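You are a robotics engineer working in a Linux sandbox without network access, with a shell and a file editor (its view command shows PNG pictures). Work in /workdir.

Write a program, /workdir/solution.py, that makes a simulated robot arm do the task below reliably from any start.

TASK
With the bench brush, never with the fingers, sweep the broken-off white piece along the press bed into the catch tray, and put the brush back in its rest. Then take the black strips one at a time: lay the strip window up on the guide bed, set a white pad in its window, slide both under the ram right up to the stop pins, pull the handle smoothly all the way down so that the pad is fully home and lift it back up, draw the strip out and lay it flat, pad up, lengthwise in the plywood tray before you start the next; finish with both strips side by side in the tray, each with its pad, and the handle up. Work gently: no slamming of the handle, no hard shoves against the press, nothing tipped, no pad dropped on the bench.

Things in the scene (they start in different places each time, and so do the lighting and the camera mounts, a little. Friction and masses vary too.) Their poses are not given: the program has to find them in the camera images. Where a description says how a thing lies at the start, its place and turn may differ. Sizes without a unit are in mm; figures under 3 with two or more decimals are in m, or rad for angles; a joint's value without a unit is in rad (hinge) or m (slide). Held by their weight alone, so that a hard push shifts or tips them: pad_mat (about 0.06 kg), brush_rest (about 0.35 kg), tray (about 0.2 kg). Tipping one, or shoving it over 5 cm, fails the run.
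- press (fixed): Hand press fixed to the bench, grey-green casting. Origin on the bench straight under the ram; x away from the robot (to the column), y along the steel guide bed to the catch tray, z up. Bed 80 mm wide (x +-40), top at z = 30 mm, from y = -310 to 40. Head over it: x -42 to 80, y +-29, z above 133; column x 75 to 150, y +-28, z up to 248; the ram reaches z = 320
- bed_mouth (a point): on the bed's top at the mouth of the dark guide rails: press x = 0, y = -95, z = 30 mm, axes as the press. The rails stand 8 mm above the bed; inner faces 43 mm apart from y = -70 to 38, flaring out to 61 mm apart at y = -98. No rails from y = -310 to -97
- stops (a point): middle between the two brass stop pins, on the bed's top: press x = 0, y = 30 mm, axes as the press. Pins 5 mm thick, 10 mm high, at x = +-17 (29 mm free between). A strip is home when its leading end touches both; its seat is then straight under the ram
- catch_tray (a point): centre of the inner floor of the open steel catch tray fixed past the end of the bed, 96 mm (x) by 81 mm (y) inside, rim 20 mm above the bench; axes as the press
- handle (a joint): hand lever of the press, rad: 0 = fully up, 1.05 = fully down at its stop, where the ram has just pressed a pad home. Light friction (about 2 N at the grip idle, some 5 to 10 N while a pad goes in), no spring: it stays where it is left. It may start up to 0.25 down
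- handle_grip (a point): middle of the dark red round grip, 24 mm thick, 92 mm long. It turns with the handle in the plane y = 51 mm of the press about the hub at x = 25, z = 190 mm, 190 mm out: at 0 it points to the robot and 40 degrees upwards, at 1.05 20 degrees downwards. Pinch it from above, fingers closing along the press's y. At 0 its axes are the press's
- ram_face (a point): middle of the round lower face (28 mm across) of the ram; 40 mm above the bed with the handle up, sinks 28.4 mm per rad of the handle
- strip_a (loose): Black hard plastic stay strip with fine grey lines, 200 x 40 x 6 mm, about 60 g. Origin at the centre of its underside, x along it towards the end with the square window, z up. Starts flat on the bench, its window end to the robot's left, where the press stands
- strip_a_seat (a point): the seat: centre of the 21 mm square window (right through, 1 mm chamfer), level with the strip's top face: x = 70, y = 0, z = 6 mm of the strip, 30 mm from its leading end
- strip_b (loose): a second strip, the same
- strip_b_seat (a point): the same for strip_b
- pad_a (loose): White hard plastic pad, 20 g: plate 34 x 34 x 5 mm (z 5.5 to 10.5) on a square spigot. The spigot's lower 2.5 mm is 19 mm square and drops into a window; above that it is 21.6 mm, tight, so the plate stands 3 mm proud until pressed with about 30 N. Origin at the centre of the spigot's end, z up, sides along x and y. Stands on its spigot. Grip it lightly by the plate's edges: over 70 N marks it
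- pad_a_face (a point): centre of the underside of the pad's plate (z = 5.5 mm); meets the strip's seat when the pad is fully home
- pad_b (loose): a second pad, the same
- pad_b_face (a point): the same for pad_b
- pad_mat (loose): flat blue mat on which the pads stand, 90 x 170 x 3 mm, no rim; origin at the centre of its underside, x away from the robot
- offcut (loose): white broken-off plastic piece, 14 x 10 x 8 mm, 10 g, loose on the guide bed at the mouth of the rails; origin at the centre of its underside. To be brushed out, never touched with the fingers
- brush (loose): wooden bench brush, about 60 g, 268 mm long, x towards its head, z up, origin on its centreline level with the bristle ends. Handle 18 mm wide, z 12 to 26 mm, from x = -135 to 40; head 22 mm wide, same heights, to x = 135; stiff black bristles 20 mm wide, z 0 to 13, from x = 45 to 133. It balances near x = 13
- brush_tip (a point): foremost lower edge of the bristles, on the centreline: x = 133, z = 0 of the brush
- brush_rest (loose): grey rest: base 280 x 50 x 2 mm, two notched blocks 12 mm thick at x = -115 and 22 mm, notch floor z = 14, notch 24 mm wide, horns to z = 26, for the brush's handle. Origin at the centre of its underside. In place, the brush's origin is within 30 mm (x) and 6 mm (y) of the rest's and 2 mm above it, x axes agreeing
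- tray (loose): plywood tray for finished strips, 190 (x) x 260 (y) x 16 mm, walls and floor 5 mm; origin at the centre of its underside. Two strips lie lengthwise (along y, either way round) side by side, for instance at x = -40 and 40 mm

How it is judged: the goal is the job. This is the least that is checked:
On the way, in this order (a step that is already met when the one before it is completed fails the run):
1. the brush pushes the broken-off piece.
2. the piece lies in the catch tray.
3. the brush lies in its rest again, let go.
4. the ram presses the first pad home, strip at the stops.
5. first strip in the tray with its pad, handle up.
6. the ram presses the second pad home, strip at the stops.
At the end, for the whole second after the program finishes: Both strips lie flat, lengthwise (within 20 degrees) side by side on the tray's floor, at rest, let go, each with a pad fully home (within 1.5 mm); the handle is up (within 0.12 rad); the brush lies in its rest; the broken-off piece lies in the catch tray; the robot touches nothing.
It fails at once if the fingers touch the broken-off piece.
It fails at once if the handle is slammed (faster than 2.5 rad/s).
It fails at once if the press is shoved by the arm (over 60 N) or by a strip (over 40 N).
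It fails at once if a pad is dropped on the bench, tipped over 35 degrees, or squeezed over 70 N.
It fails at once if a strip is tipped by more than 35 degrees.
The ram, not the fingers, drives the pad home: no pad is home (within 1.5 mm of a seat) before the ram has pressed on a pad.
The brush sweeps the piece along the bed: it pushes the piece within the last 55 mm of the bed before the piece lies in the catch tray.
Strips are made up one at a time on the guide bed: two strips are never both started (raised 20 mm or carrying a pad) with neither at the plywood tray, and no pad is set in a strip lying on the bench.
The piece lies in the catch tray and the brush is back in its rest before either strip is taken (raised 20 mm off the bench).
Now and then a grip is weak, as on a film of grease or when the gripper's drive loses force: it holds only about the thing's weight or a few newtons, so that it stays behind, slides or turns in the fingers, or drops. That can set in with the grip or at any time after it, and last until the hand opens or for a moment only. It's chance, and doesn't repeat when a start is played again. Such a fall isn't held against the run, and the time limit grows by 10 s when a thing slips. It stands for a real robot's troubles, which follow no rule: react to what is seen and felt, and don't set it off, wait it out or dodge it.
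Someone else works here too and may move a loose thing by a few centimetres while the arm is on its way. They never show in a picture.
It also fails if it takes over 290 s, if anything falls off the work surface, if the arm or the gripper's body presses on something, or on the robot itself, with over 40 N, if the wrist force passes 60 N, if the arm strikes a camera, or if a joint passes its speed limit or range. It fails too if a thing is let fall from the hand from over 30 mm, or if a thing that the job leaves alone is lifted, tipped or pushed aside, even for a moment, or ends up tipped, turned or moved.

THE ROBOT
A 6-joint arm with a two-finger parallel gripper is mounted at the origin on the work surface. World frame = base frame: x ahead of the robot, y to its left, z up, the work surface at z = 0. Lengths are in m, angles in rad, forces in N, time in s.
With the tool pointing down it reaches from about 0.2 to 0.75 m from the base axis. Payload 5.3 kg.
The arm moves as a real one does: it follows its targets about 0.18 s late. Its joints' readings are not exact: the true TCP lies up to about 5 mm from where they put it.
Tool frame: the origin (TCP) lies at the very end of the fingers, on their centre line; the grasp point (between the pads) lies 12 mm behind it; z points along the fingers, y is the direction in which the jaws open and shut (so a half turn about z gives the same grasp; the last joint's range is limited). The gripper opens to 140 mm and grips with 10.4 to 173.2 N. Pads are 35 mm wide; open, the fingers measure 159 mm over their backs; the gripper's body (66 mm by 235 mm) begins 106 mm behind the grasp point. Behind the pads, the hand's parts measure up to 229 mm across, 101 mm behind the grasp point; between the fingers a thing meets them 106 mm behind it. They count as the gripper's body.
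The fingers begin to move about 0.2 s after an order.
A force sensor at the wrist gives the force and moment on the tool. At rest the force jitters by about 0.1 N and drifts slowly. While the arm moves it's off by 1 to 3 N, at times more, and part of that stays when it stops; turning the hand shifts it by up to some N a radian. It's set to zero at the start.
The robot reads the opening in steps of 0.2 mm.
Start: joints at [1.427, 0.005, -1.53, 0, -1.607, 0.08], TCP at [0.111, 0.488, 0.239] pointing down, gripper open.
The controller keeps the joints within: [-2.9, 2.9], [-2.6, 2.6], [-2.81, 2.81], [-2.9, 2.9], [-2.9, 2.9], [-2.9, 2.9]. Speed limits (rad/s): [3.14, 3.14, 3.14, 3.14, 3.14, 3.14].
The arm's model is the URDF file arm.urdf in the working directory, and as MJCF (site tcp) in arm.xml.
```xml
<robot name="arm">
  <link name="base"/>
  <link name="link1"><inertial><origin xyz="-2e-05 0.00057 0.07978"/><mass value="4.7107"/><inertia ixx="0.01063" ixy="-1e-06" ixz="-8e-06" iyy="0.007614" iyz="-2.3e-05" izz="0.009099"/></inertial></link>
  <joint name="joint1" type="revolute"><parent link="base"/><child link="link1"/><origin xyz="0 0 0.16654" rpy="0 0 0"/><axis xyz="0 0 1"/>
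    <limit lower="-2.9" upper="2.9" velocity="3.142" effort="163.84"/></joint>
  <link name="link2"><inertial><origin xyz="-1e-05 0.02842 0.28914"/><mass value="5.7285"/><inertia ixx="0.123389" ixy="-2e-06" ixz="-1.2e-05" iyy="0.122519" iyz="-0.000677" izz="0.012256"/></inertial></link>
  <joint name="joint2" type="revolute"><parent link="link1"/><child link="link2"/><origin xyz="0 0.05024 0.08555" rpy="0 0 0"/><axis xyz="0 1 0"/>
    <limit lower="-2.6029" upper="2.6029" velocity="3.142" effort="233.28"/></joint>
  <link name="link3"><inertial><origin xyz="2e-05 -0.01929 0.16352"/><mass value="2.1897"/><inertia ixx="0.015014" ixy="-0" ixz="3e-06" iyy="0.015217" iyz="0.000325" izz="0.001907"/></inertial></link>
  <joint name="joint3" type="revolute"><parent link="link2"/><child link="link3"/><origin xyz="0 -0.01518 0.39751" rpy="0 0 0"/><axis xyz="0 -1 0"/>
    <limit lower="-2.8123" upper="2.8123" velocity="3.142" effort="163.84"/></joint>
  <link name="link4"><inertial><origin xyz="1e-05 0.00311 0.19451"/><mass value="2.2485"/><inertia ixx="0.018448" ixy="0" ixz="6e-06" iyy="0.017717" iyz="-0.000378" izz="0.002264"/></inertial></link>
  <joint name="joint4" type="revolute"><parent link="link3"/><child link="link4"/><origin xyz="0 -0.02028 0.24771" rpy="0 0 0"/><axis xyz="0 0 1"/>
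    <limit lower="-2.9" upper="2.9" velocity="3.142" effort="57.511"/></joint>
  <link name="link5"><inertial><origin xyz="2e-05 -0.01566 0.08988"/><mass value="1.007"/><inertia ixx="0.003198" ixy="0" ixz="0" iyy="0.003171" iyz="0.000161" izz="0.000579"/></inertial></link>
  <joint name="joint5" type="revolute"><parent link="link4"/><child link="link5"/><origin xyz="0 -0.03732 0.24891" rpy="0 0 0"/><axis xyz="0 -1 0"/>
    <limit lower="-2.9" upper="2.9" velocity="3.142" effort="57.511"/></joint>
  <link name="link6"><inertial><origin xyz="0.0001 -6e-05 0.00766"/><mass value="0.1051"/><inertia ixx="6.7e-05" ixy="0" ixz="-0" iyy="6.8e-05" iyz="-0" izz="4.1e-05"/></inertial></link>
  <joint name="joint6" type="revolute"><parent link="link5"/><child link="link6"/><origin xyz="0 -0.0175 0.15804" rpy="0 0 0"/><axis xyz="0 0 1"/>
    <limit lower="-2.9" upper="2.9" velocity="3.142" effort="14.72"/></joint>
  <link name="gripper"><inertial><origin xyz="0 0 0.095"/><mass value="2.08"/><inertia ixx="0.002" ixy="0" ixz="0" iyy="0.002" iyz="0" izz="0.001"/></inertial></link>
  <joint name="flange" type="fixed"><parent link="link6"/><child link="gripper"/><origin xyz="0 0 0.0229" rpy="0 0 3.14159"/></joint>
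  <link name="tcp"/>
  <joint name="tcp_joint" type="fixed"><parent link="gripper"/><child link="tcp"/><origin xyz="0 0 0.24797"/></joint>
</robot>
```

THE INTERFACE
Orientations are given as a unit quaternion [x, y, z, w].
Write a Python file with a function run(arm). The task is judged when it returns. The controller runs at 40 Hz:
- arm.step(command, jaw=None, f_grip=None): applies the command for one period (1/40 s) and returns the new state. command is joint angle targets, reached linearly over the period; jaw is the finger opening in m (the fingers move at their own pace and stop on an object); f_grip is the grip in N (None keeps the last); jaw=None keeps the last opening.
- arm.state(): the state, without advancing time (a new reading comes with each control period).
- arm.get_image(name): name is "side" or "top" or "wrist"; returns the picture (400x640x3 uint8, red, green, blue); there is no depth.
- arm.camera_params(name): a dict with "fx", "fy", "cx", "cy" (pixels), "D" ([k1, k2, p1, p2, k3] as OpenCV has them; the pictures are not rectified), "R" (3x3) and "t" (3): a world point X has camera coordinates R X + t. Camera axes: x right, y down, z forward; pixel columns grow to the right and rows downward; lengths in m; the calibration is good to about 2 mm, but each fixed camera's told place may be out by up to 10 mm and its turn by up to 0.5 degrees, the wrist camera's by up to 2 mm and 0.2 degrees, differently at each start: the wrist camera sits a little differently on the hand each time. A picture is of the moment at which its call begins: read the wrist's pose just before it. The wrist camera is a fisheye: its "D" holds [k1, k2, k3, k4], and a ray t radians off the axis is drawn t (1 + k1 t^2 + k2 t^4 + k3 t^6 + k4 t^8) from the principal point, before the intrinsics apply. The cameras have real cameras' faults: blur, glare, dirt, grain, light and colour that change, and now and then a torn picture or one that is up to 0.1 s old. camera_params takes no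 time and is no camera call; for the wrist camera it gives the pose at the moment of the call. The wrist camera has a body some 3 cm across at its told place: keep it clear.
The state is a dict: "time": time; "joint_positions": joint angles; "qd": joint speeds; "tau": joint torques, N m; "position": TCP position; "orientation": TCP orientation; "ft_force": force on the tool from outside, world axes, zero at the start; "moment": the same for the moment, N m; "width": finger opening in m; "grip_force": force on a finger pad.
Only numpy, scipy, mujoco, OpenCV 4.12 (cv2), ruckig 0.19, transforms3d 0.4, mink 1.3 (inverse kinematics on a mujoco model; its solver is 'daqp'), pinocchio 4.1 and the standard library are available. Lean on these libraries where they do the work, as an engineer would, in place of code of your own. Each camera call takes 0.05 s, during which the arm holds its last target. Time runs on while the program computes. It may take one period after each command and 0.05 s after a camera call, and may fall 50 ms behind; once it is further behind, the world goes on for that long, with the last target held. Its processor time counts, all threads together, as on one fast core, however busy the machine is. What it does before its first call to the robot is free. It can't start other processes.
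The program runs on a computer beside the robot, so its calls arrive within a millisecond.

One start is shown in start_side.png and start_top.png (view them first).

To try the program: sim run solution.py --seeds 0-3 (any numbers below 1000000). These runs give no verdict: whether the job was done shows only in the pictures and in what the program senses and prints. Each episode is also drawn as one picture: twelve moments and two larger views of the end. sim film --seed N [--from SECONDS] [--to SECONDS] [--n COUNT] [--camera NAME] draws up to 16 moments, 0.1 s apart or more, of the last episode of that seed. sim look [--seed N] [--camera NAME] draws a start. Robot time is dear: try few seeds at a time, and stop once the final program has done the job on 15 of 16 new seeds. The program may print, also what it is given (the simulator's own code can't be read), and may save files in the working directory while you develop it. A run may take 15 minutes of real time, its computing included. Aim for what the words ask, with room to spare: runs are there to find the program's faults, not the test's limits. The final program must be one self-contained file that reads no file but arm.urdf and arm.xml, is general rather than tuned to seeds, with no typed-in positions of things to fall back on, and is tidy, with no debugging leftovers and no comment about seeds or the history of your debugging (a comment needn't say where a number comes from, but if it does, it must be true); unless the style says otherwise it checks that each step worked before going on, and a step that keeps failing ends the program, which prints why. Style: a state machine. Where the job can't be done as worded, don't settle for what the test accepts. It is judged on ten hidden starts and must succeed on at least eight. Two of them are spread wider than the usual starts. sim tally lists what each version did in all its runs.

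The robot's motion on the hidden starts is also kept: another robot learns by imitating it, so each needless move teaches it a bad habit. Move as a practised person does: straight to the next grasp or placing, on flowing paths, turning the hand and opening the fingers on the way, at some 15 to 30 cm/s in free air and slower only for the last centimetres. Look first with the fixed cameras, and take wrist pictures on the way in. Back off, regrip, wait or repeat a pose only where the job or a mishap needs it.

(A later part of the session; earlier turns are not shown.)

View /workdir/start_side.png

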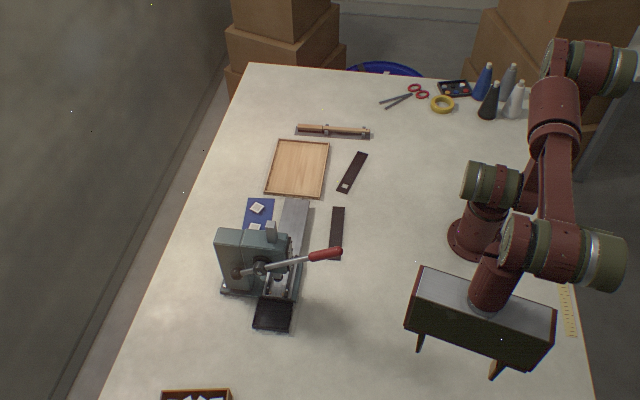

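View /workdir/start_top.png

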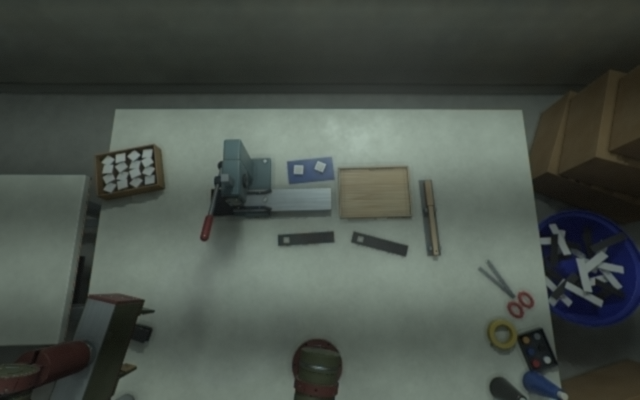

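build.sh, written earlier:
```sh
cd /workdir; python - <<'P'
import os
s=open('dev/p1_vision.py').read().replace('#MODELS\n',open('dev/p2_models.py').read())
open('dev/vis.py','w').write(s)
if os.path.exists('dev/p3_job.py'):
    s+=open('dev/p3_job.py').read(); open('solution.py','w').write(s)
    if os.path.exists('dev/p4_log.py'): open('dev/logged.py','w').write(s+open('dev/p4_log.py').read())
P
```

```bash
cd /workdir; python - <<'E'
s=open('dev/p1_vision.py').read()
s=s.replace("from collections import namedtuple","from collections import Counter, deque, namedtuple")
open('dev/p1_vision.py','w').write(s)
s=open('dev/p3_job.py').read()
s=s.replace('''    """Something slipped, was bumped or cannot be seen; whatever is held must be taken afresh."""
''','''    """Something slipped, was bumped or cannot be seen."""

    def __init__(self, reason, take_afresh=False):
        super().__init__(reason)
        self.take_afresh = take_afresh
''')
s=s.replace('''        self.strokes = []
        self.clock''','''        self.trail = deque([self.pose], maxlen=12)
        self.strokes = []
        self.clock''')
s=s.replace('''        before = self.joints.q
''','''        self.trail.append(self.pose)
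        before = self.joints.q
''')
s=s.replace('''            self.halt()
            raise Mishap("the hand bumped into something")''','''            self.back_off()
            raise Mishap("the hand bumped into something")''')
s=s.replace('''    def brake(self):''','''    def back_off(self):
        """Stop at a contact and head back a little the way the hand came."""
        self.halt()
        retreat = self.trail[0] - self.base
        self.go(frame(*(self.base + retreat * min(1.0, 0.015 / (span(retreat) + 1e-9)))), NEAR)

    def brake(self):''')
s=s.replace('''        """How high the thing stands above its own origin over each point; -inf beside it."""''','''        """How high the thing's low boxes stand above its origin over each point; -inf beside them."""''')
s=s.replace("for x0, x1, y0, y1, _, top in self.solids]","for x0, x1, y0, y1, _, top in self.solids if top < 50]")
a=s.index('class Job:')
s=s[:a]+'''class Job:
    """The state machine: each state is a method that does one step, checks it and returns the next."""

    def __init__(self, robot):
        self.robot = robot
        self.floor = 0.0            # the bench's height as the joints read it
        self.press_seen_near = False
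        self.swept = False
        self.strip = self.pad = None
        self.stage = None           # of the present strip: bare, loaded or pressed
        self.stowed = []
        self.target = None          # the loose thing being fetched or carried
        self.held = None            # its pose in the hand frame
        self.handle_angle = 0.0
        self.retake = self.survey   # the state that takes the present thing afresh

    def run(self):
        state, failures = self.survey, Counter()
        while state is not None:
            try:
                state = state()
            except (Mishap, Redo) as trouble:
                step = state.__name__, len(self.stowed)
                failures[step] += 1
                if failures[step] >= MAX_TRIES:
                    print(f"Stopped: {state.__name__} keeps failing: {trouble}.")
                    return
                print(f"{state.__name__}: {trouble}; trying again.")
                if isinstance(trouble, Redo):
                    state = trouble.state
                elif self.held is None or self.robot.held_width is None or trouble.take_afresh or failures[step] > 1:
                    state = self.recover
                self.robot.steady()
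        print("Done: the bed is swept and both strips lie in the tray with their pads pressed home.")

    # ------------------------------------------------------------ knowing where things are

    def others(self, *left_out):
        things = [self.press, self.tray, self.mat, self.rest, self.brush, *self.strips, *self.pads]
        return [thing for thing in things if thing not in left_out]

    def in_press(self, pose):
        return between(self.press.pose, pose)[:3, 3]

    def settle(self, thing, pose):
        """The pose with the height and pitch at which the thing would lie there."""
        pose = level(pose, self.floor)
        if thing in (self.tray, self.mat, self.rest):
            return pose
        under = [other for other in (self.press, self.tray, self.mat, self.rest, *self.strips) if other is not thing]
        x = np.arange(thing.solids[0][0], thing.solids[0][1] + 1, 2.0) * MM
        if thing.model is PAD:
            if gap(pose, self.strip.pose @ PAD_SEATED) < 2 * MM:
                return level(pose, (self.strip.pose @ PAD_SEATED)[2, 3])
            x = np.zeros(1)
        line = apply(pose, np.outer(x, (1, 0, 0)))
        ground = np.max([other.heights(line) + other.pose[2, 3] - self.floor for other in under] + [0 * x], 0)
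        balance = 0.0
        if thing is self.brush:     # its handle is 12 mm above its bristle ends
            ground, balance = ground - 0.012 * (x < 0.045), 0.013
        slopes = np.linspace(-0.3, 0.3, 121)
        rests = (ground - np.outer(slopes, x - balance)).max(1)
        best = np.argmin(rests + 1e-4 * np.abs(slopes))
        return pose @ frame(z=rests[best] - slopes[best] * balance, pitch=-np.arctan(slopes[best]))

    def find(self, view, thing, guess, reach=0.05, turn=20):
        """A good fit of the thing near a guess, or None."""
        angles = turns(45, 7.5) if thing.model is PAD else turns(turn, 2.5)
        cell = 3 * MM if thing in (self.tray, self.mat) or reach > 0.07 else 2 * MM
        twins = [other for other in self.others(thing) if other.width == thing.width is not None]
        for model in (thing.model, thing.model.either_way()):
            for _, pose in view.search(model, guess, reach, angles, cell, 1 + len(twins), 0.03):
                if any(gap(pose, twin.pose) < 0.025 for twin in twins):
                    continue
                fit = view.fit(model, self.settle(thing, pose), ON_PLANE)
                fit = view.fit(model, self.settle(thing, fit.pose), ON_PLANE, (2,))
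                if fit.support > 0.7 and fit.seen > (0.6 if thing.model is PAD else 0.25):
                    return fit
        return None

    def locate(self, view, thing, riders=(), **limits):
        """Update a thing's pose from a picture, and with it the riders that lie on it."""
        fit = self.find(view, thing, thing.pose, **limits)
        if fit is None:
            return False
        for rider in riders:
            if np.isfinite(thing.heights(rider.pose[None, :3, 3])[0]):
                rider.pose = fit.pose @ between(thing.pose, rider.pose)
        thing.pose = fit.pose
        return True

    def locate_press(self, view):
        guess = self.press.pose
        if not self.press_seen_near:
            guess = view.search(PRESS_NEAR, guess, 0.035, turns(2, 2), 2.5 * MM)[0][1]
        fit = view.fit(PRESS_NEAR, guess, (2 * MM, 2 * MM, 0, 0.01, 0, 0))
        if fit.support > 0.6:
            self.press.pose = fit.pose
        return fit.support > 0.6

    def align_fixed_cameras(self):
        """Carry the first close sight of the press over to what the fixed cameras saw."""
        self.press_seen_near = True
        shift = frame(*(self.press.pose - self.press_from_top)[:2, 3])
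        for thing in (self.tray, self.mat, *self.strips, *self.pads):
            thing.pose = shift @ thing.pose
        guess = frame(*self.press_from_side[:3, 3], heading(self.press.pose))
        self.press_from_side = self.side_at_start.fit(PRESS_FROM_SIDE, guess, (0.01, 0.01, 0, 0, 0, 0), (3, 2)).pose

    def set_floor(self, height):
        for thing in self.others():
            thing.pose = raised(thing.pose, height - self.floor)
        self.floor = height

    def read_handle(self):
        """The handle's angle: where along its arc the side camera sees the red grip."""
        angles = np.arange(-0.2, 1.3, 0.01)
        grip = np.outer(np.linspace(-0.225, -0.155, 8), (1, 0, 0))
        arc = np.array([apply(handle_frame(self.press_from_side, angle), grip) for angle in angles])
        for _ in range(3):
            view = self.robot.fixed_look("side")
            redness = view.sample(view.channel("red"), view.project(arc)).mean(1)
            redness -= np.median(redness)
            peak = np.argmax(redness)
            if redness[peak] > 3:
                weight = np.clip(redness - redness[peak] / 2, 0, None) * (np.abs(angles - angles[peak]) < 0.15)
                return np.average(angles, weights=weight)
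            self.robot.wait(0.15)
        raise Mishap("the side camera does not show the handle")

    def piece_in_catch_tray(self):
        """Whether the side camera sees a bright spot in the catch tray that was not there at the start."""
        xs, ys = np.arange(-70, 71) * MM, np.arange(20, 161) * MM
        now, before = (view.plan("light", self.press_from_side @ frame(z=0.008), xs, ys)[0]
                       for view in (self.robot.fixed_look("side"), self.side_at_start))
        change = now / np.median(now[:, -10:]) - before / np.median(before[:, -10:])
        return bright_spots(change)[26:-26, 18:-40].max() > 0.12

    def find_piece(self, view):
        """The broken-off piece's (x, y) on the bed in the press's frame, or None."""
        xs, ys = np.arange(-32, 33) * MM, np.arange(-150, -19) * MM
        picture, clear = view.plan("light", self.press.pose @ frame(z=BED + 0.008), xs, ys)
        between_rails = np.abs(xs[:, None]) < np.interp(ys, (-0.098, -0.070), (0.026, 0.017))
        usable = between_rails & (cv2.erode(clear.astype(np.uint8), np.ones((9, 9))) > 0)
        spots = bright_spots(picture / np.median(picture[between_rails])) * usable
        row, column = np.unravel_index(np.argmax(spots), spots.shape)
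        return (xs[row], ys[column]) if spots[row, column] > 0.12 else None

    def locate_window_end(self, view):
        """Update the strip on the bed when the hand hides all but its window end."""
        fit = view.fit(STRIP_NOSE, self.strip.pose @ frame(0.085), (3 * MM, 3 * MM, 0, 0.01, 0, 0))
        if fit.support < 0.7:
            return self.locate(view, self.strip)
        self.strip.pose = fit.pose @ frame(-0.085)
        return True

    def confirm(self, test):
        """Whether a test passes on one of the next few wrist pictures."""
        for _ in range(3):
            if test(self.robot.look()):
                return True
            self.robot.wait(0.1)
        return False

    # ------------------------------------------------------------ fetching and carrying

    def holding_at(self, pose):
        """The hand frame that puts the held thing at a pose."""
        return pose @ np.linalg.inv(self.held)

    def travel(self, hand, speed, blend):
        """Go to a hand frame, swinging wide of the press's head if the straight way is tight."""
        robot = self.robot
        start, end = robot.goal, pose_vector(hand)
        tall = [Thing(None, PRESS_TALL, self.press.pose)]
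        way = [frame(*(start + share * (end - start))) for share in np.linspace(0, 1, 13)]
        room = [clearance(pose, 0.06, tall) for pose in way]
        if min(room) < min(room[0], room[-1], 0.02) - 2 * MM:
            tight = way[np.argmin(room)]
            away = (tight - self.press.pose)[:2, 3]
            robot.go(frame(*away * (0.05 - min(room)) / np.linalg.norm(away)) @ tight, speed, blend)
            blend = 0.06
        robot.go(hand, speed, blend)

    def close_in(self, aim, observe, tolerance=2.5 * MM, blend=0.05):
        """Come down to aim(), steering by wrist pictures until two in a row agree."""
        robot = self.robot
        last, seen = aim(), False
        robot.go(last, NEAR, blend)
        for _ in range(8):
            robot.arrive_over(0.4 * tolerance if seen else 0.012)
            if not observe(robot.look()):
                robot.wait(0.1)
                continue
            hand = aim()
            robot.go(hand, 0.15)
            if seen and span(pose_vector(hand) - pose_vector(last)) < tolerance:
                return
            last, seen = hand, True
        raise Mishap("the wrist camera gives no steady sight of the place")

    def reach_for(self, thing, grasps, opening, observe, height=TRAVEL_HEIGHT):
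        """Bring the open fingers over the first of the grasps that has room; returns its hand frame."""
        robot = self.robot
        self.target, self.held = thing, None
        options = [(grasp, width) for grasp in grasps for width in (opening, thing.width + 8 * MM)]

        def aim():
            rooms = []
            for grasp, width in options:
                rooms.append(clearance(thing.pose @ grasp, width, self.others(thing)))
                if rooms[-1] > 4 * MM:
                    break
            options.insert(0, options.pop(int(np.argmax(rooms))))
            hand, robot.opening = thing.pose @ options[0][0], options[0][1]
            return at_height(hand, max(self.floor + LOOK_HEIGHT, hand[2, 3] + 0.012))

        over = aim()
        self.travel(at_height(over, max(self.floor + height, over[2, 3])), FREE, 0.025)
        self.close_in(aim, observe)
        return thing.pose @ options[0][0]

    def take(self, force):
        """Grip the target; the fingers centre it and square it up."""
        self.robot.grip(self.target.width, force)
        x, _, z = between(self.robot.hand, self.target.pose)[:3, 3]
        self.held = frame(x, 0, z, 0, pitch_of(self.target.pose) - pitch_of(self.robot.hand))

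    def check_grip(self, view):
        """Update where the held thing sits in the fingers, and leave it out of the view.

        Returns whether it was seen well; raises Mishap if it has turned.
        """
        thing = self.target
        expected = view.hand @ self.held
        pivot = between(expected, view.hand)[:3, 3]
        model = thing.model.about(pivot)
        tilts = (0.0,) if thing.model is PAD else (0.0, 0.1, 0.2, -0.1)
        fits = []
        for tilt in tilts:
            fits.append(view.fit(model, expected @ frame(*pivot, 0, tilt),
                                 (3 * MM, 0.5 * MM, 0, 0, 0.02 * (len(tilts) > 1), 0), (6, 3, 2)))
            if fits[-1].support > 0.75:
                break
        best = max(fits, key=lambda fit: fit.support - 0.15 * (fit is not fits[0]))
        change = between(expected, best.pose @ frame(*-pivot))
        view.hide(apply(expected @ change, corners_of(np.add(thing.solids[0], (-2, 2, -2, 2, 0, 0)))))
        if best.support < 0.55:
            return False
        if abs(pitch_of(change)) > 0.07:
            self.robot.brake()
            raise Mishap("it has turned in the fingers", take_afresh=True)
        self.held = self.held @ frame(change[0, 3])
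        return True

    def draw_back(self):
        """If the held thing reaches in under the press's head, pull it back along the bed."""
        robot = self.robot
        x, y, z = self.in_press(robot.goal_frame @ self.held @ frame(self.target.solids[0][1] * MM))
        if abs(x) < 0.025 and y > -0.025 and z > BED - 0.01:
            for rise, end, blend in ((1.0 * MM, -0.05, np.inf), (0.012, -0.105, 0.03)):
                robot.go(frame(*self.press.pose[:3, :3] @ (0, end - y, rise)) @ robot.goal_frame, 0.16, blend)
                y = end

    def carry(self, pose):
        """Lift the held thing and take it, low over the bench, to above a pose."""
        robot = self.robot
        self.draw_back()
        now = robot.goal_frame @ self.held
        height = self.floor + CARRY_HEIGHT
        if now[2, 3] < height - 6 * MM:
            robot.go(self.holding_at(level(now, height)), 0.15)
            blend = 0.014
        else:
            blend = 0.05
        self.travel(self.holding_at(at_height(pose, height)), CARRY, blend)
        while span(robot.goal - robot.pose) > 0.2:
            robot.wait(0.45)
            self.check_grip(robot.look())

    def set_down(self, pose, early, speed=TOUCH):
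        """Lower the held thing to a pose until it is felt to rest; returns how far above the pose that is."""
        robot = self.robot
        robot.go(raised(self.holding_at(pose), early), 0.07)
        robot.feel(DOWN, early + 5 * MM, speed)
        self.target.pose = robot.hand @ self.held
        high = self.target.pose[2, 3] - pose[2, 3]
        if high > early + 3 * MM:
            robot.go(raised(robot.goal_frame, 0.012), NEAR)
            raise Mishap("it came to rest too high")
        return high

    def let_go(self, opening, height):
        self.robot.release(opening)
        self.held = None
        self.robot.go(at_height(self.robot.goal_frame, self.floor + height), 0.2)

    # ------------------------------------------------------------ states: looking and sweeping

    def survey(self):
        robot = self.robot
        top, side = robot.fixed_look("top", 3), robot.fixed_look("side", 3)
        self.side_at_start = side

        def refined(view, model, found, least):
            if found[-1][0] < least:
                raise Redo("the fixed cameras do not show everything", self.survey)
            return [view.fit(model, pose, ON_PLANE, (2, 1.5)).pose for _, pose in found]

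        def in_reach(view, model, angles, count=1, yaw=0.0):
            reach = (0.58, 0.3) if yaw else (0.3, 0.58)
            found = view.search(model, frame(0.5, 0, 0, yaw), reach, angles, 4.5 * MM, count, 0.11)
            return refined(view, model, found, 0.3)

        def near(view, model, guess, reach, angles, count=1):
            return refined(view, model, view.search(model, guess, reach, angles, 3 * MM, count, 0.04), 0.2)

        rough, = in_reach(side, PRESS_LOW, turns(24, 3))
        self.press_from_side, = near(side, PRESS_FROM_SIDE, rough, 0.02, turns(6, 1))
        self.press_from_top, = near(top, PRESS_FROM_TOP, self.press_from_side, 0.04, turns(4, 1))
        self.press = Thing(PRESS_NEAR, PRESS_SOLIDS + PRESS_TALL, self.press_from_top)
        self.tray = Thing(TRAY, TRAY_SOLIDS, *in_reach(top, TRAY, turns(45, 3)))
        self.mat = Thing(MAT, [(-45, 45, -85, 85, 0, 3)], *in_reach(top, MAT, turns(60, 6)))
        self.rest = Thing(REST, REST_SOLIDS, *in_reach(top, BRUSH, turns(60, 3)))
        self.brush = Thing(BRUSH, [(-135, 135, -11, 11, 0, 26)], raised(self.rest.pose, 2 * MM), 0.018)
        self.strips = [Thing(STRIP, [(-100, 100, -20, 20, 0, 6)], pose, 0.040)
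                       for pose in in_reach(top, STRIP, turns(60, 4), 2, QUARTER)]
        self.pads = [Thing(PAD, [(-17, 17, -17, 17, 0, 10.5)], pose, 0.034)
                     for pose in near(top, PAD, raised(self.mat.pose, 3 * MM), (0.04, 0.08), turns(45, 10), 2)]
        robot.calibrate_wrist()
        return self.take_brush

    def take_brush(self):
        self.retake = self.take_brush

        def observe(view):
            if gap(self.brush.pose, self.rest.pose) < 0.04:
                self.locate(view, self.rest, [self.brush])
            return self.locate(view, self.brush)

        self.robot.go(self.reach_for(self.brush, [BRUSH_GRASP], 0.040, observe), NEAR)
        self.take(22)
        return self.return_brush if self.swept else self.sweep

    def sweep(self):
        robot = self.robot
        piece = [0.0, -0.100]       # the mouth of the rails, until the piece is seen

        def brush_with_tip_at(x, y, rise=0.0):
            return self.press.pose @ frame(x, y - 0.133, BED + rise, QUARTER)

        def start(rise=0.0):
            return brush_with_tip_at(piece[0], min(piece[1] - 0.025, -0.110), rise)

        def observe(view):
            self.check_grip(view)
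            if not self.locate_press(view):
                return False
            piece[:] = self.find_piece(view) or piece
            return True

        self.carry(start())
        self.close_in(lambda: self.holding_at(start(0.013)), observe)
        if not self.press_seen_near:
            self.align_fixed_cameras()
        rise = self.set_down(start(), 4 * MM, 0.012) + 0.3 * MM
        robot.go(self.holding_at(brush_with_tip_at(piece[0], 0.052, rise)), 0.09)
        steered = False
        while span(robot.goal - robot.pose) > 2 * MM:
            robot.tick()
            if not steered and self.in_press(robot.hand @ self.held @ frame(0.133))[1] > piece[1] - 0.012:
                robot.go(self.holding_at(brush_with_tip_at(0.0, 0.052, rise)), 0.02)
                steered = True
            if np.dot(robot.force, self.press.pose[:3, 1]) < -14:
                robot.back_off()
                raise Redo("the brush met resistance", self.sweep)
        self.draw_back()
        for _ in range(4):
            robot.wait(0.2)
            if self.piece_in_catch_tray():
                self.swept = True
                return self.return_brush
        raise Redo("the piece is not in the catch tray", self.sweep)

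    def return_brush(self):
        def home():
            return raised(self.rest.pose, 2 * MM)

        def observe(view):
            self.check_grip(view)
            return self.locate(view, self.rest)

        def lies_in_rest(view):
            if not (self.locate(view, self.rest, reach=0.01, turn=5) and self.locate(view, self.brush, reach=0.02)):
                return False
            offset = between(self.rest.pose, self.brush.pose)
            return abs(offset[0, 3]) < 0.02 and abs(offset[1, 3]) < 5 * MM and abs(heading(offset)) < 0.06

        self.carry(home())
        self.close_in(lambda: self.holding_at(raised(home(), 0.020)), observe, 1.5 * MM)
        self.set_down(home(), 2.5 * MM, 0.012)
        self.let_go(0.040, TRAVEL_HEIGHT)
        if not self.confirm(lies_in_rest):
            raise Mishap("the brush does not lie in its rest")
        return self.next_strip

    # ------------------------------------------------------------ states: making up a strip

    def next_strip(self):
        waiting = [strip for strip in self.strips if strip not in self.stowed]
        if not waiting:
            self.robot.finish()
            self.robot.wait(0.2)
            return None
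        self.strip = min(waiting, key=lambda strip: gap(strip.pose, self.robot.hand))
        self.stage, self.pad = "bare", None
        return self.take_strip

    def take_strip(self):
        """Take the present strip wherever it lies: as near its middle as there is room, or by its tail to slide it."""
        robot, strip = self.robot, self.strip
        self.retake = self.take_strip
        places = [STRIP_TAIL] if self.stage == "loaded" else np.linspace(0, STRIP_TAIL, 6)
        astride = self.stage == "loaded" and gap(robot.goal_frame, strip.pose @ PAD_SEATED) < 0.01
        hand = self.reach_for(strip, [frame(x, 0, STRIP_GRASP_HEIGHT) for x in places], 0.056,
                              lambda view: self.locate(view, strip), LOOK_HEIGHT if astride else TRAVEL_HEIGHT)
        flat = abs(pitch_of(hand)) < 0.01
        on_bench = flat and hand[2, 3] < self.floor + 2 * MM
        early, extra = (5 * MM, 6 * MM) if on_bench else (1.5 * MM, -0.4 * MM) if flat else (3 * MM, 4 * MM)
        robot.go(raised(hand, early), NEAR)
        if robot.feel(DOWN, early + extra):
            if on_bench:
                self.set_floor(robot.goal[2])
            robot.go(raised(robot.goal_frame, STRIP_GRASP_HEIGHT), NEAR)
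        self.take(15 if self.stage == "loaded" else 40)
        return {"bare": self.lay_strip, "loaded": self.slide_in, "pressed": self.stow}[self.stage]

    def lay_strip(self):
        def place():
            return self.press.pose @ STRIP_LAID

        def lies_on_bed(view):
            return self.locate(view, self.strip, reach=0.02, turn=10) and gap(self.strip.pose, place()) < 0.01

        self.carry(place())
        self.close_in(lambda: self.holding_at(raised(place(), 0.010)),
                      lambda view: self.check_grip(view) and self.locate_press(view))
        high = self.set_down(place(), 2.5 * MM)
        if abs(high) < 2.5 * MM:
            self.set_floor(self.floor + high)
        self.strip.pose = self.settle(self.strip, self.strip.pose)
        self.let_go(0.054, TRAVEL_HEIGHT)
        if not self.confirm(lies_on_bed):
            raise Mishap("the strip does not lie on the bed")
        return self.take_pad if self.stage == "bare" else self.take_strip

    def take_pad(self):
        self.retake = self.take_pad
        pad = self.pad = self.pad or min(self.pads, key=lambda pad: gap(pad.pose, self.strip.pose @ PAD_SEATED))
        ahead = heading(between(pad.pose, self.strip.pose))
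        yaws = sorted(QUARTER * np.arange(4), key=lambda yaw: abs(wrap(yaw - ahead)))[:3]

        def observe(view):
            if gap(pad.pose, self.mat.pose) < 0.1:
                self.locate(view, self.mat, self.pads)
            return self.locate(view, pad)

        hand = self.reach_for(pad, [frame(0, 0, PAD_GRASP_HEIGHT, yaw) for yaw in yaws], 0.050, observe)
        self.robot.go(hand, NEAR)
        self.take(20)
        return self.set_pad

    def set_pad(self):
        pad, strip = self.pad, self.strip

        def seat():
            return strip.pose @ PAD_SEATED

        def is_seated(view):
            self.locate_press(view)
            if not (self.locate_window_end(view) and self.locate(view, pad, reach=0.02)):
                return False
            offset = between(seat(), pad.pose)
            return np.abs(offset[:2, 3]).max() < 1.7 * MM and abs(wrap(heading(offset), QUARTER)) < 0.12

        self.carry(seat())
        self.close_in(lambda: self.holding_at(raised(seat(), 8 * MM)),
                      lambda view: self.check_grip(view) and self.locate_window_end(view), 0.7 * MM)
        self.set_down(seat(), 3.5 * MM, 0.006)
        self.let_go(0.056, LOOK_HEIGHT)
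        if not self.confirm(is_seated):
            raise Mishap("the pad does not sit in the window")
        self.pads.remove(pad)
        self.stage, strip.model = "loaded", PADDED_STRIP
        return self.take_strip

    def slide_in(self):
        robot = self.robot
        forward = self.press.pose[:3, 1]
        _, y, _ = self.in_press(robot.goal_frame @ self.held)
        home = raised(self.press.pose @ STRIP_HOME, 0.6 * MM)
        early = 6 * MM
        robot.go(self.holding_at(home @ frame(min(y - STRIP_HOME[1, 3], -early))), NEAR)
        robot.zero_force()
        robot.yielding = np.diag([0.0, 1.0, 0.0])
        robot.go(self.holding_at(home @ frame(-early)), 0.13, 3 * MM)
        at_stops = robot.feel(forward, early + 5 * MM, 0.009)
        robot.yielding = None
        self.strip.pose = level(robot.hand @ self.held, self.floor + BED)
        robot.release(0.056)
        self.held = None
        if not at_stops or gap(self.strip.pose, home) > early:
            robot.go(at_height(robot.goal_frame, self.floor + LOOK_HEIGHT), NEAR)
            raise Redo("the strip was not felt to reach the stops", self.take_strip)
        return self.take_handle

    # ------------------------------------------------------------ states: the handle

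    def beside_handle(self):
        """A hand frame from which both the handle and the bed are in free reach."""
        return self.press.pose @ frame(-0.125, -0.030, 0.378, 0, 0.2)

    def grip_angle(self):
        """The handle's angle going by the pitch of the hand that holds it."""
        return pitch_of(handle_frame(np.eye(4), 0.0) @ HANDLE_GRASP) - pitch_of(self.robot.hand)

    def swing(self, angle, speed, blend=np.inf):
        start, self.handle_angle = self.handle_angle, angle
        self.robot.follow(lambda share: handle_frame(self.lever, start + share * (angle - start)) @ HANDLE_GRASP,
                          abs(angle - start) * HANDLE_RADIUS, speed, blend)

    def swing_until(self, force):
        """Run the swing; stop and return True if the handle resists, upwards for a positive force."""
        robot = self.robot
        while robot.strokes:
            robot.tick()
            if np.dot(robot.force, handle_frame(self.lever, self.grip_angle())[:3, 2]) / force > 1:
                robot.halt()
                self.handle_angle = self.grip_angle()
                return True
        return False

    def leave_handle(self):
        robot = self.robot
        robot.yielding = None
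        robot.release(0.060)
        clear = robot.goal_frame @ frame(z=0.075)
        robot.go(clear, 0.2)
        beside = self.beside_handle()
        if clear[2, 3] < beside[2, 3] - 0.03:
            robot.go(frame(*apply(self.press.pose, (-0.24, 0.051, 0.378)), heading(beside)), FREE, 0.02)
        robot.go(beside, FREE, 0.025)

    def take_handle(self):
        robot = self.robot
        self.retake, self.target = self.take_handle, None
        self.lever = self.press.pose
        robot.opening = 0.060
        if self.in_press(robot.goal_frame)[1] < -0.1:
            robot.go(frame(*self.press.pose[:3, :3] @ (0, -0.015, 0.045)) @ robot.goal_frame, 0.2)
        self.travel(self.beside_handle(), FREE, 0.03)
        self.handle_angle = np.clip(self.read_handle(), 0.0, HANDLE_STOP)

        def grasp():
            return handle_frame(self.lever, self.handle_angle) @ HANDLE_GRASP

        def observe(view):
            lever = handle_frame(self.lever, self.handle_angle)
            fit = view.fit(GRIP, lever, (0, 5 * MM, 0, 0, 0, 0), (8, 4, 2))
            if fit.support > 0.5:
                self.lever = self.lever @ frame(y=between(lever, fit.pose)[1, 3])
            return fit.support > 0.5

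        robot.go(at_height(grasp() @ frame(z=0.045), self.beside_handle()[2, 3]), FREE, 0.06)
        robot.finish(0.03)
        self.close_in(lambda: grasp() @ frame(z=0.045), observe)
        robot.go(grasp(), NEAR)
        robot.finish(MM)
        robot.zero_force()
        robot.yielding = np.diag([0.0, 1.0, 0.0])
        robot.grip(0.024, 18)
        along = np.linalg.inv(HANDLE_GRASP)[:3, 0]
        robot.yielding = robot.yielding + np.outer(along, along)
        if self.stage == "pressed":
            self.swing(0.02, 0.16)
            return self.lift_handle
        return self.pull_handle

    def pull_handle(self):
        if self.handle_angle < 0.90:
            self.swing(0.90, 0.14)
        self.swing(HANDLE_STOP + 0.08, 0.022, 0.012)
        if not self.swing_until(17):
            raise Mishap("the handle was not felt to reach its stop")
        if self.handle_angle > HANDLE_STOP - 0.09:
            self.stage = "pressed"
            self.swing(self.handle_angle - (HANDLE_STOP - 0.035), 0.16)
        else:
            self.swing(0.02, 0.16)
        return self.lift_handle

    def lift_handle(self):
        self.swing_until(-12)
        self.leave_handle()
        self.robot.finish(0.05)
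        if self.read_handle() > 0.09:
            raise Redo("the handle is not up", self.take_handle)
        if self.stage != "pressed":
            raise Redo("the handle stopped short", self.take_strip)
        return self.take_strip

    # ------------------------------------------------------------ states: stowing, and mishaps

    def stow(self):
        strip, tray = self.strip, self.tray
        if self.stowed:
            side = -np.sign(between(tray.pose, self.stowed[0].pose)[0, 3])
        else:
            side = 1.0

        def slot():
            return tray.pose @ frame(side * 0.039, 0, 0.005, QUARTER)

        def observe(view):
            self.check_grip(view)
            return self.locate(view, tray, self.stowed)

        def lies_in_tray(view):
            if not self.locate(view, strip, reach=0.03, turn=10):
                return False
            corners = apply(between(tray.pose, strip.pose), corners_of(strip.solids[0]))
            pad = view.fit(PAD, strip.pose @ frame(0.070, 0, 0.0005), (MM, MM, 0, 0.05, 0, 0))
            return (np.abs(corners[:, :2]).max(0) < (0.090, 0.125)).all() and pad.support > 0.5

        self.carry(slot())
        self.close_in(lambda: self.holding_at(raised(slot(), 0.020)), observe, 4 * MM)
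        self.set_down(slot(), 2.5 * MM)
        self.let_go(0.054, TRAVEL_HEIGHT)
        if not self.confirm(lies_in_tray):
            raise Mishap("the strip does not lie in the tray with its pad")
        self.stowed.append(strip)
        return self.next_strip

    def recover(self):
        """Put down what is still held, back off, and find the thing again."""
        robot, thing = self.robot, self.target
        if thing is None:
            if self.in_press(robot.goal_frame)[1] > 0:
                self.leave_handle()
                robot.finish()
            return self.retake
        if self.held is not None:
            thing.pose = robot.hand @ self.held
            if robot.held_width is not None:
                robot.grip_force = 11
                robot.feel(DOWN, max(thing.pose[2, 3] - self.settle(thing, thing.pose)[2, 3], 0) + 3 * MM, 0.015, 5)
            self.held = None
        robot.release(thing.width + 0.016)
        robot.go(at_height(robot.goal_frame, self.floor + 0.10), 0.2)
        robot.go(level(robot.goal_frame, self.floor + 0.15) @ frame(-0.06), 0.2, 0.02)
        robot.finish()
        robot.wait(0.2)
        for look in (robot.look, robot.look, lambda: robot.fixed_look("top"), lambda: robot.fixed_look("side")):
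            view = look()
            fits = [self.find(view, thing, level(thing.pose, self.floor + z), 0.13, 45) for z in (0, BED / 2, BED)]
            if any(fits):
                thing.pose = max(filter(None, fits), key=lambda fit: fit.support * fit.seen).pose
                return self.retake
        raise Mishap("it is nowhere to be seen")


def run(arm):
    Job(Robot(arm)).run()
'''
s=s.replace('''    def __init__(self, name, model, solids, pose, width=None):
        self.name, self.model, self.solids, self.pose, self.width = name, model, solids, pose, width''','''    def __init__(self, model, solids, pose, width=None):
        self.model, self.solids, self.pose, self.width = model, solids, pose, width''')
s=s.replace('''    def go(self, hand, speed''','''    def arrive_over(self, within):
        """Run until all but the descent is within the given distance of its end."""
        self.tick()
        while self.strokes and span((self.goal - self.pose) * (1, 1, 0, 1, 1)) > within:
            self.tick()

    def steady(self):
        """After trouble: let a retreat run out, unwatched, so that it is not taken for new trouble."""
        self.guarded, self.yielding = False, None
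        if np.linalg.norm(self.forces[-1]) > 8:
            self.wait(0.4)
        self.guarded = True

    def go(self, hand, speed''')
s=s.replace("if self.held_width is not None and self.state[\"width\"] <","if self.guarded and self.held_width is not None and self.state[\"width\"] <")
open('dev/p3_job.py','w').write(s)
s=open('dev/p1_vision.py').read()
s=s.replace('''    def either_way(self):''','''    def about(self, origin):
        """The same edges, measured from another origin."""
        twin = copy(self)
        twin.points = self.points - origin
        return twin

    def either_way(self):''')
open('dev/p1_vision.py','w').write(s)
s=open('dev/p2_models.py').read()
s=s.replace("PADDED_STRIP =","STRIP_NOSE = Model(\"light\", 2, outline([(0, -20), (15, -20), (15, 20), (0, 20)], 5.7, -1), 5.3)\nPADDED_STRIP =")
open('dev/p2_models.py','w').write(s)
E
cat > dev/p4_log.py <<'E'

# ---- development logging (not part of the solution)
import pickle, time, traceback, functools, os
LOG=dict(ticks=[],views=[],lines=[]); CUR={'state':'','r':None}
def say(*a):
    t=CUR['r'].state['time'] if CUR['r'] else 0
    LOG['lines'].append('%6.2f '%t+' '.join(str(x) for x in a))
_print=print
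def print(*a): say('**',*a); _print('%.1f'%CUR['r'].state['time'],*a)
def P(T): return '(%.1f %.1f %.1f y%.2f p%.2f)'%(*(T[:3,3]*1e3),np.degrees(heading(T)),np.degrees(pitch_of(T)))
NAMES={id(v.points):k for k,v in list(globals().items()) if isinstance(v,Model)}
NAMES2={id(v.along):k for k,v in list(globals().items()) if isinstance(v,Model)}
def wrapm(cls,name,post=None,pre=None):
    f=getattr(cls,name)
    @functools.wraps(f)
    def g(self,*a,**k):
        if pre: pre(self,*a,**k)
        r=f(self,*a,**k)
        if post: post(self,r,*a,**k)
        return r
    setattr(cls,name,g)
def _st(n):
    def pre(s): CUR['state']=n; CUR['job']=s; say('==',n)
    return pre
for n in 'survey take_brush sweep return_brush next_strip take_strip lay_strip take_pad set_pad slide_in take_handle pull_handle lift_handle stow recover'.split(): wrapm(Job,n,pre=_st(n))
def _tick(s,r):
    st=s.state; LOG['ticks'].append((st['time'],CUR['state'],s.pose.copy(),np.array(st['position']),np.array(st['ft_force']),st['width'],st['grip_force'],np.array(st['joint_positions']),np.array(st['moment'])))
    inject(s)
def inject(s): pass
wrapm(Robot,'tick',_tick)
def _look(s,v,*a):
    v.rec=dict(t=s.state['time'],state=CUR['state'],img=v.image.astype(np.uint8),to_camera=v.to_camera,focal=v.focal,centre=v.centre,D=v.distortion,fisheye=v.fisheye,clear=v.clear,fits=[],hand=getattr(v,'hand',None),held=CUR['job'].held,press=getattr(getattr(CUR['job'],'press',None),'pose',None)); LOG['views'].append(v.rec); say('  view',len(LOG['views'])-1,a)
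wrapm(Robot,'look',_look); wrapm(Robot,'fixed_look',_look)
def _fit(v,r,m,*a,**k):
    v.rec['fits'].append((NAMES2[id(m.along)],r,v.project(apply(r.pose,m.seen_from(apply(np.linalg.inv(r.pose),v.eye))))))
wrapm(View,'fit',_fit)
wrapm(Job,'find',lambda s,r,v,t,*a,**k: say('    find',NAMES2[id(t.model.along)],(P(r.pose),'s%.2f v%.2f'%r[1:]) if r else 'NONE %s'%[('%.2f/%.2f'%f[1][1:]) for f in v.rec['fits'][-4:]]))
def _lp(s,r,v):
    f=v.rec['fits'][-1][1]; say('    press',r,P(f.pose),'s%.2f v%.2f'%f[1:])
wrapm(Job,'locate_press',_lp)
def _cg(s,r,v):
    say('    grip',r,P(s.held),[(P(between(v.hand,f[1].pose)),'%.2f'%f[1].support) for f in v.rec['fits']])
wrapm(Job,'check_grip',_cg)
wrapm(Job,'locate_window_end',lambda s,r,v: say('    nose',r,P(s.strip.pose@frame(.07)),'%.2f'%v.rec['fits'][-1][1].support))
wrapm(Job,'find_piece',lambda s,r,v: say('    piece',r and np.round(np.array(r)*1e3)))
wrapm(Job,'read_handle',lambda s,r: say('    handle %.3f'%r))
wrapm(Job,'set_floor',lambda s,r,h: say('    floor %.2f'%(h*1e3)))
wrapm(Job,'set_down',lambda s,r,*a: say('    high %.2f'%(r*1e3)))
wrapm(Job,'take',lambda s,r,*a: say('    held',P(s.held),'w %.1f'%(s.robot.held_width*1e3)))
wrapm(Job,'swing_until',lambda s,r,*a: say('    swing',r,'%.3f'%s.grip_angle(),'dy %.1f'%(between(s.press.pose,s.lever)[1,3]*1e3)))
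wrapm(Job,'slide_in',lambda s,r: say('    home',P(between(s.press.pose,s.strip.pose))))
wrapm(Robot,'feel',lambda s,r,*a,**k: say('    feel',r,P(s.hand)))
wrapm(Robot,'calibrate_wrist',lambda s,r: say('    fix',P(s.camera_fix)))
_bs=bright_spots
def bright_spots(p):
    r=_bs(p)
    say('    spots %.2f'%(r[26:-26,18:-40].max() if p.shape[0]>100 else r[20:-20].max())); return r
def run(arm):
    r=Robot(arm); CUR['r']=r
    try: Job(r).run()
    except Exception: _print(traceback.format_exc())
    finally:
        k='run_%d.pkl'%time.time_ns(); pickle.dump(LOG,open('/workdir/data/'+k,'wb')); _print(k)
E
cat > dev/go.sh <<'E'
cd /workdir; sh dev/build.sh; sim run ${2:-dev/logged.py} --seeds $1 > /tmp/o; awk '/^seed [0-9]+:/{s=$2;sub(":","",s)} /run_[0-9]+.pkl/{system("mv data/"$1" data/run"s".pkl");next} {print}' /tmp/o
E
cat > dev/log.py <<'E'
import pickle,sys,numpy as np,collections
Fit=collections.namedtuple("Fit","pose support seen")
class U(pickle.Unpickler):
    def find_class(s,m,n): return Fit if n=='Fit' else super().find_class(m,n)
def load(s): return U(open(f'/workdir/data/run{s}.pkl','rb')).load()
if __name__=='__main__':
    L=load(sys.argv[1])
    if len(sys.argv)==2: print('\n'.join(L['lines']))
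    else:
        import cv2
        ims=[]
        for i in map(int,sys.argv[2:]):
            v=L['views'][i];im=v['img'];im=(255*np.clip(im/np.percentile(im,99),0,1)**.7).astype(np.uint8);k=2
            big=cv2.resize(im,None,fx=k,fy=k,interpolation=cv2.INTER_CUBIC)
            cs,_=cv2.findContours(cv2.resize(v['clear'],None,fx=k,fy=k,interpolation=0),cv2.RETR_LIST,1);cv2.drawContours(big,cs,-1,(0,120,255),1)
            last={n:(f,uv) for n,f,uv in v['fits']}
            for j,(n,(f,uv)) in enumerate(last.items()):
                for u in uv: cv2.circle(big,tuple(np.int32((u+.5)*k)),1,[(255,0,0),(0,255,0),(255,0,255),(255,255,0)][j%4],-1)
            big=big[:600,340:980] if v['fisheye'] else big[200:800,300:940]
            big=big.copy();cv2.putText(big,f"{i} {v['state']} {v['t']:.1f}",(5,590),0,.6,(255,255,0));ims.append(big)
        ims+=[ims[0]*0]*(-len(ims)%3)
        cv2.imwrite('/workdir/pics/a.png',np.vstack([np.hstack(ims[i:i+3]) for i in range(0,len(ims),3)])[...,::-1])
E
sed -i 's/LOG\[.views.\]),open/&/' dev/p4_log.py; sed -i "s/v.rec\['fits'\].append((NAMES2\[id(m.along)\],r,/v.rec['fits'].append((NAMES2[id(m.along)],r,/; s/k='run_%d.pkl'%time.time_ns(); pickle/k='run_%d.pkl'%time.time_ns()\n        for v in LOG['views']: v['fits']=[(a,tuple(b),c) for a,b,c in v['fits']]\n        pickle/" dev/p4_log.py
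sh dev/go.sh 1; python dev/log.py 1
```

```text
seed 1: stopped at 64.43 s: the program stopped with an error, or used up its computing time (64.43 s, 1.06 s of it while the program computed)
  peaks (forces smoothed over 0.04 s; joint_speed as a share of its limit): {'wrist_N': 28.04, 'joint_speed': 0.48}
  printed:
    Traceback (most recent call last):
      File "/workdir/dev/logged.py", line 1407, in run
        pickle.dump(LOG,open('/workdir/data/'+k,'wb')); _print(k)
        ~~~~~~~~~~~^^^^^^^^^^^^^^^^^^^^^^^^^^^^^^^^^^^
    OSError: [Errno 27] File too large
    32.5 slide_in: the strip was not felt to reach the stops; trying again.
    36.2 take_strip: the wrist camera gives no steady sight of the place; trying again.
    56.2 take_strip: the fingers closed to 0 mm, not 40 mm; trying again.
    60.4 take_strip: the wrist camera gives no steady sight of the place; trying again.
    64.4 Stopped: take_strip keeps failing: the wrist camera gives no steady sight of the place.
seed 1 drawn, picture: /workdir/pics/film_22_1.png
1 run
Traceback (most recent call last):
  File "/workdir/dev/log.py", line 7, in <module>
    L=load(sys.argv[1])
  File "/workdir/dev/log.py", line 5, in load
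    def load(s): return U(open(f'/workdir/data/run{s}.pkl','rb')).load()
                          ~~~~^^^^^^^^^^^^^^^^^^^^^^^^^^^^^^^^^^
FileNotFoundError: [Errno 2] No such file or directory: '/workdir/data/run1.pkl'
```

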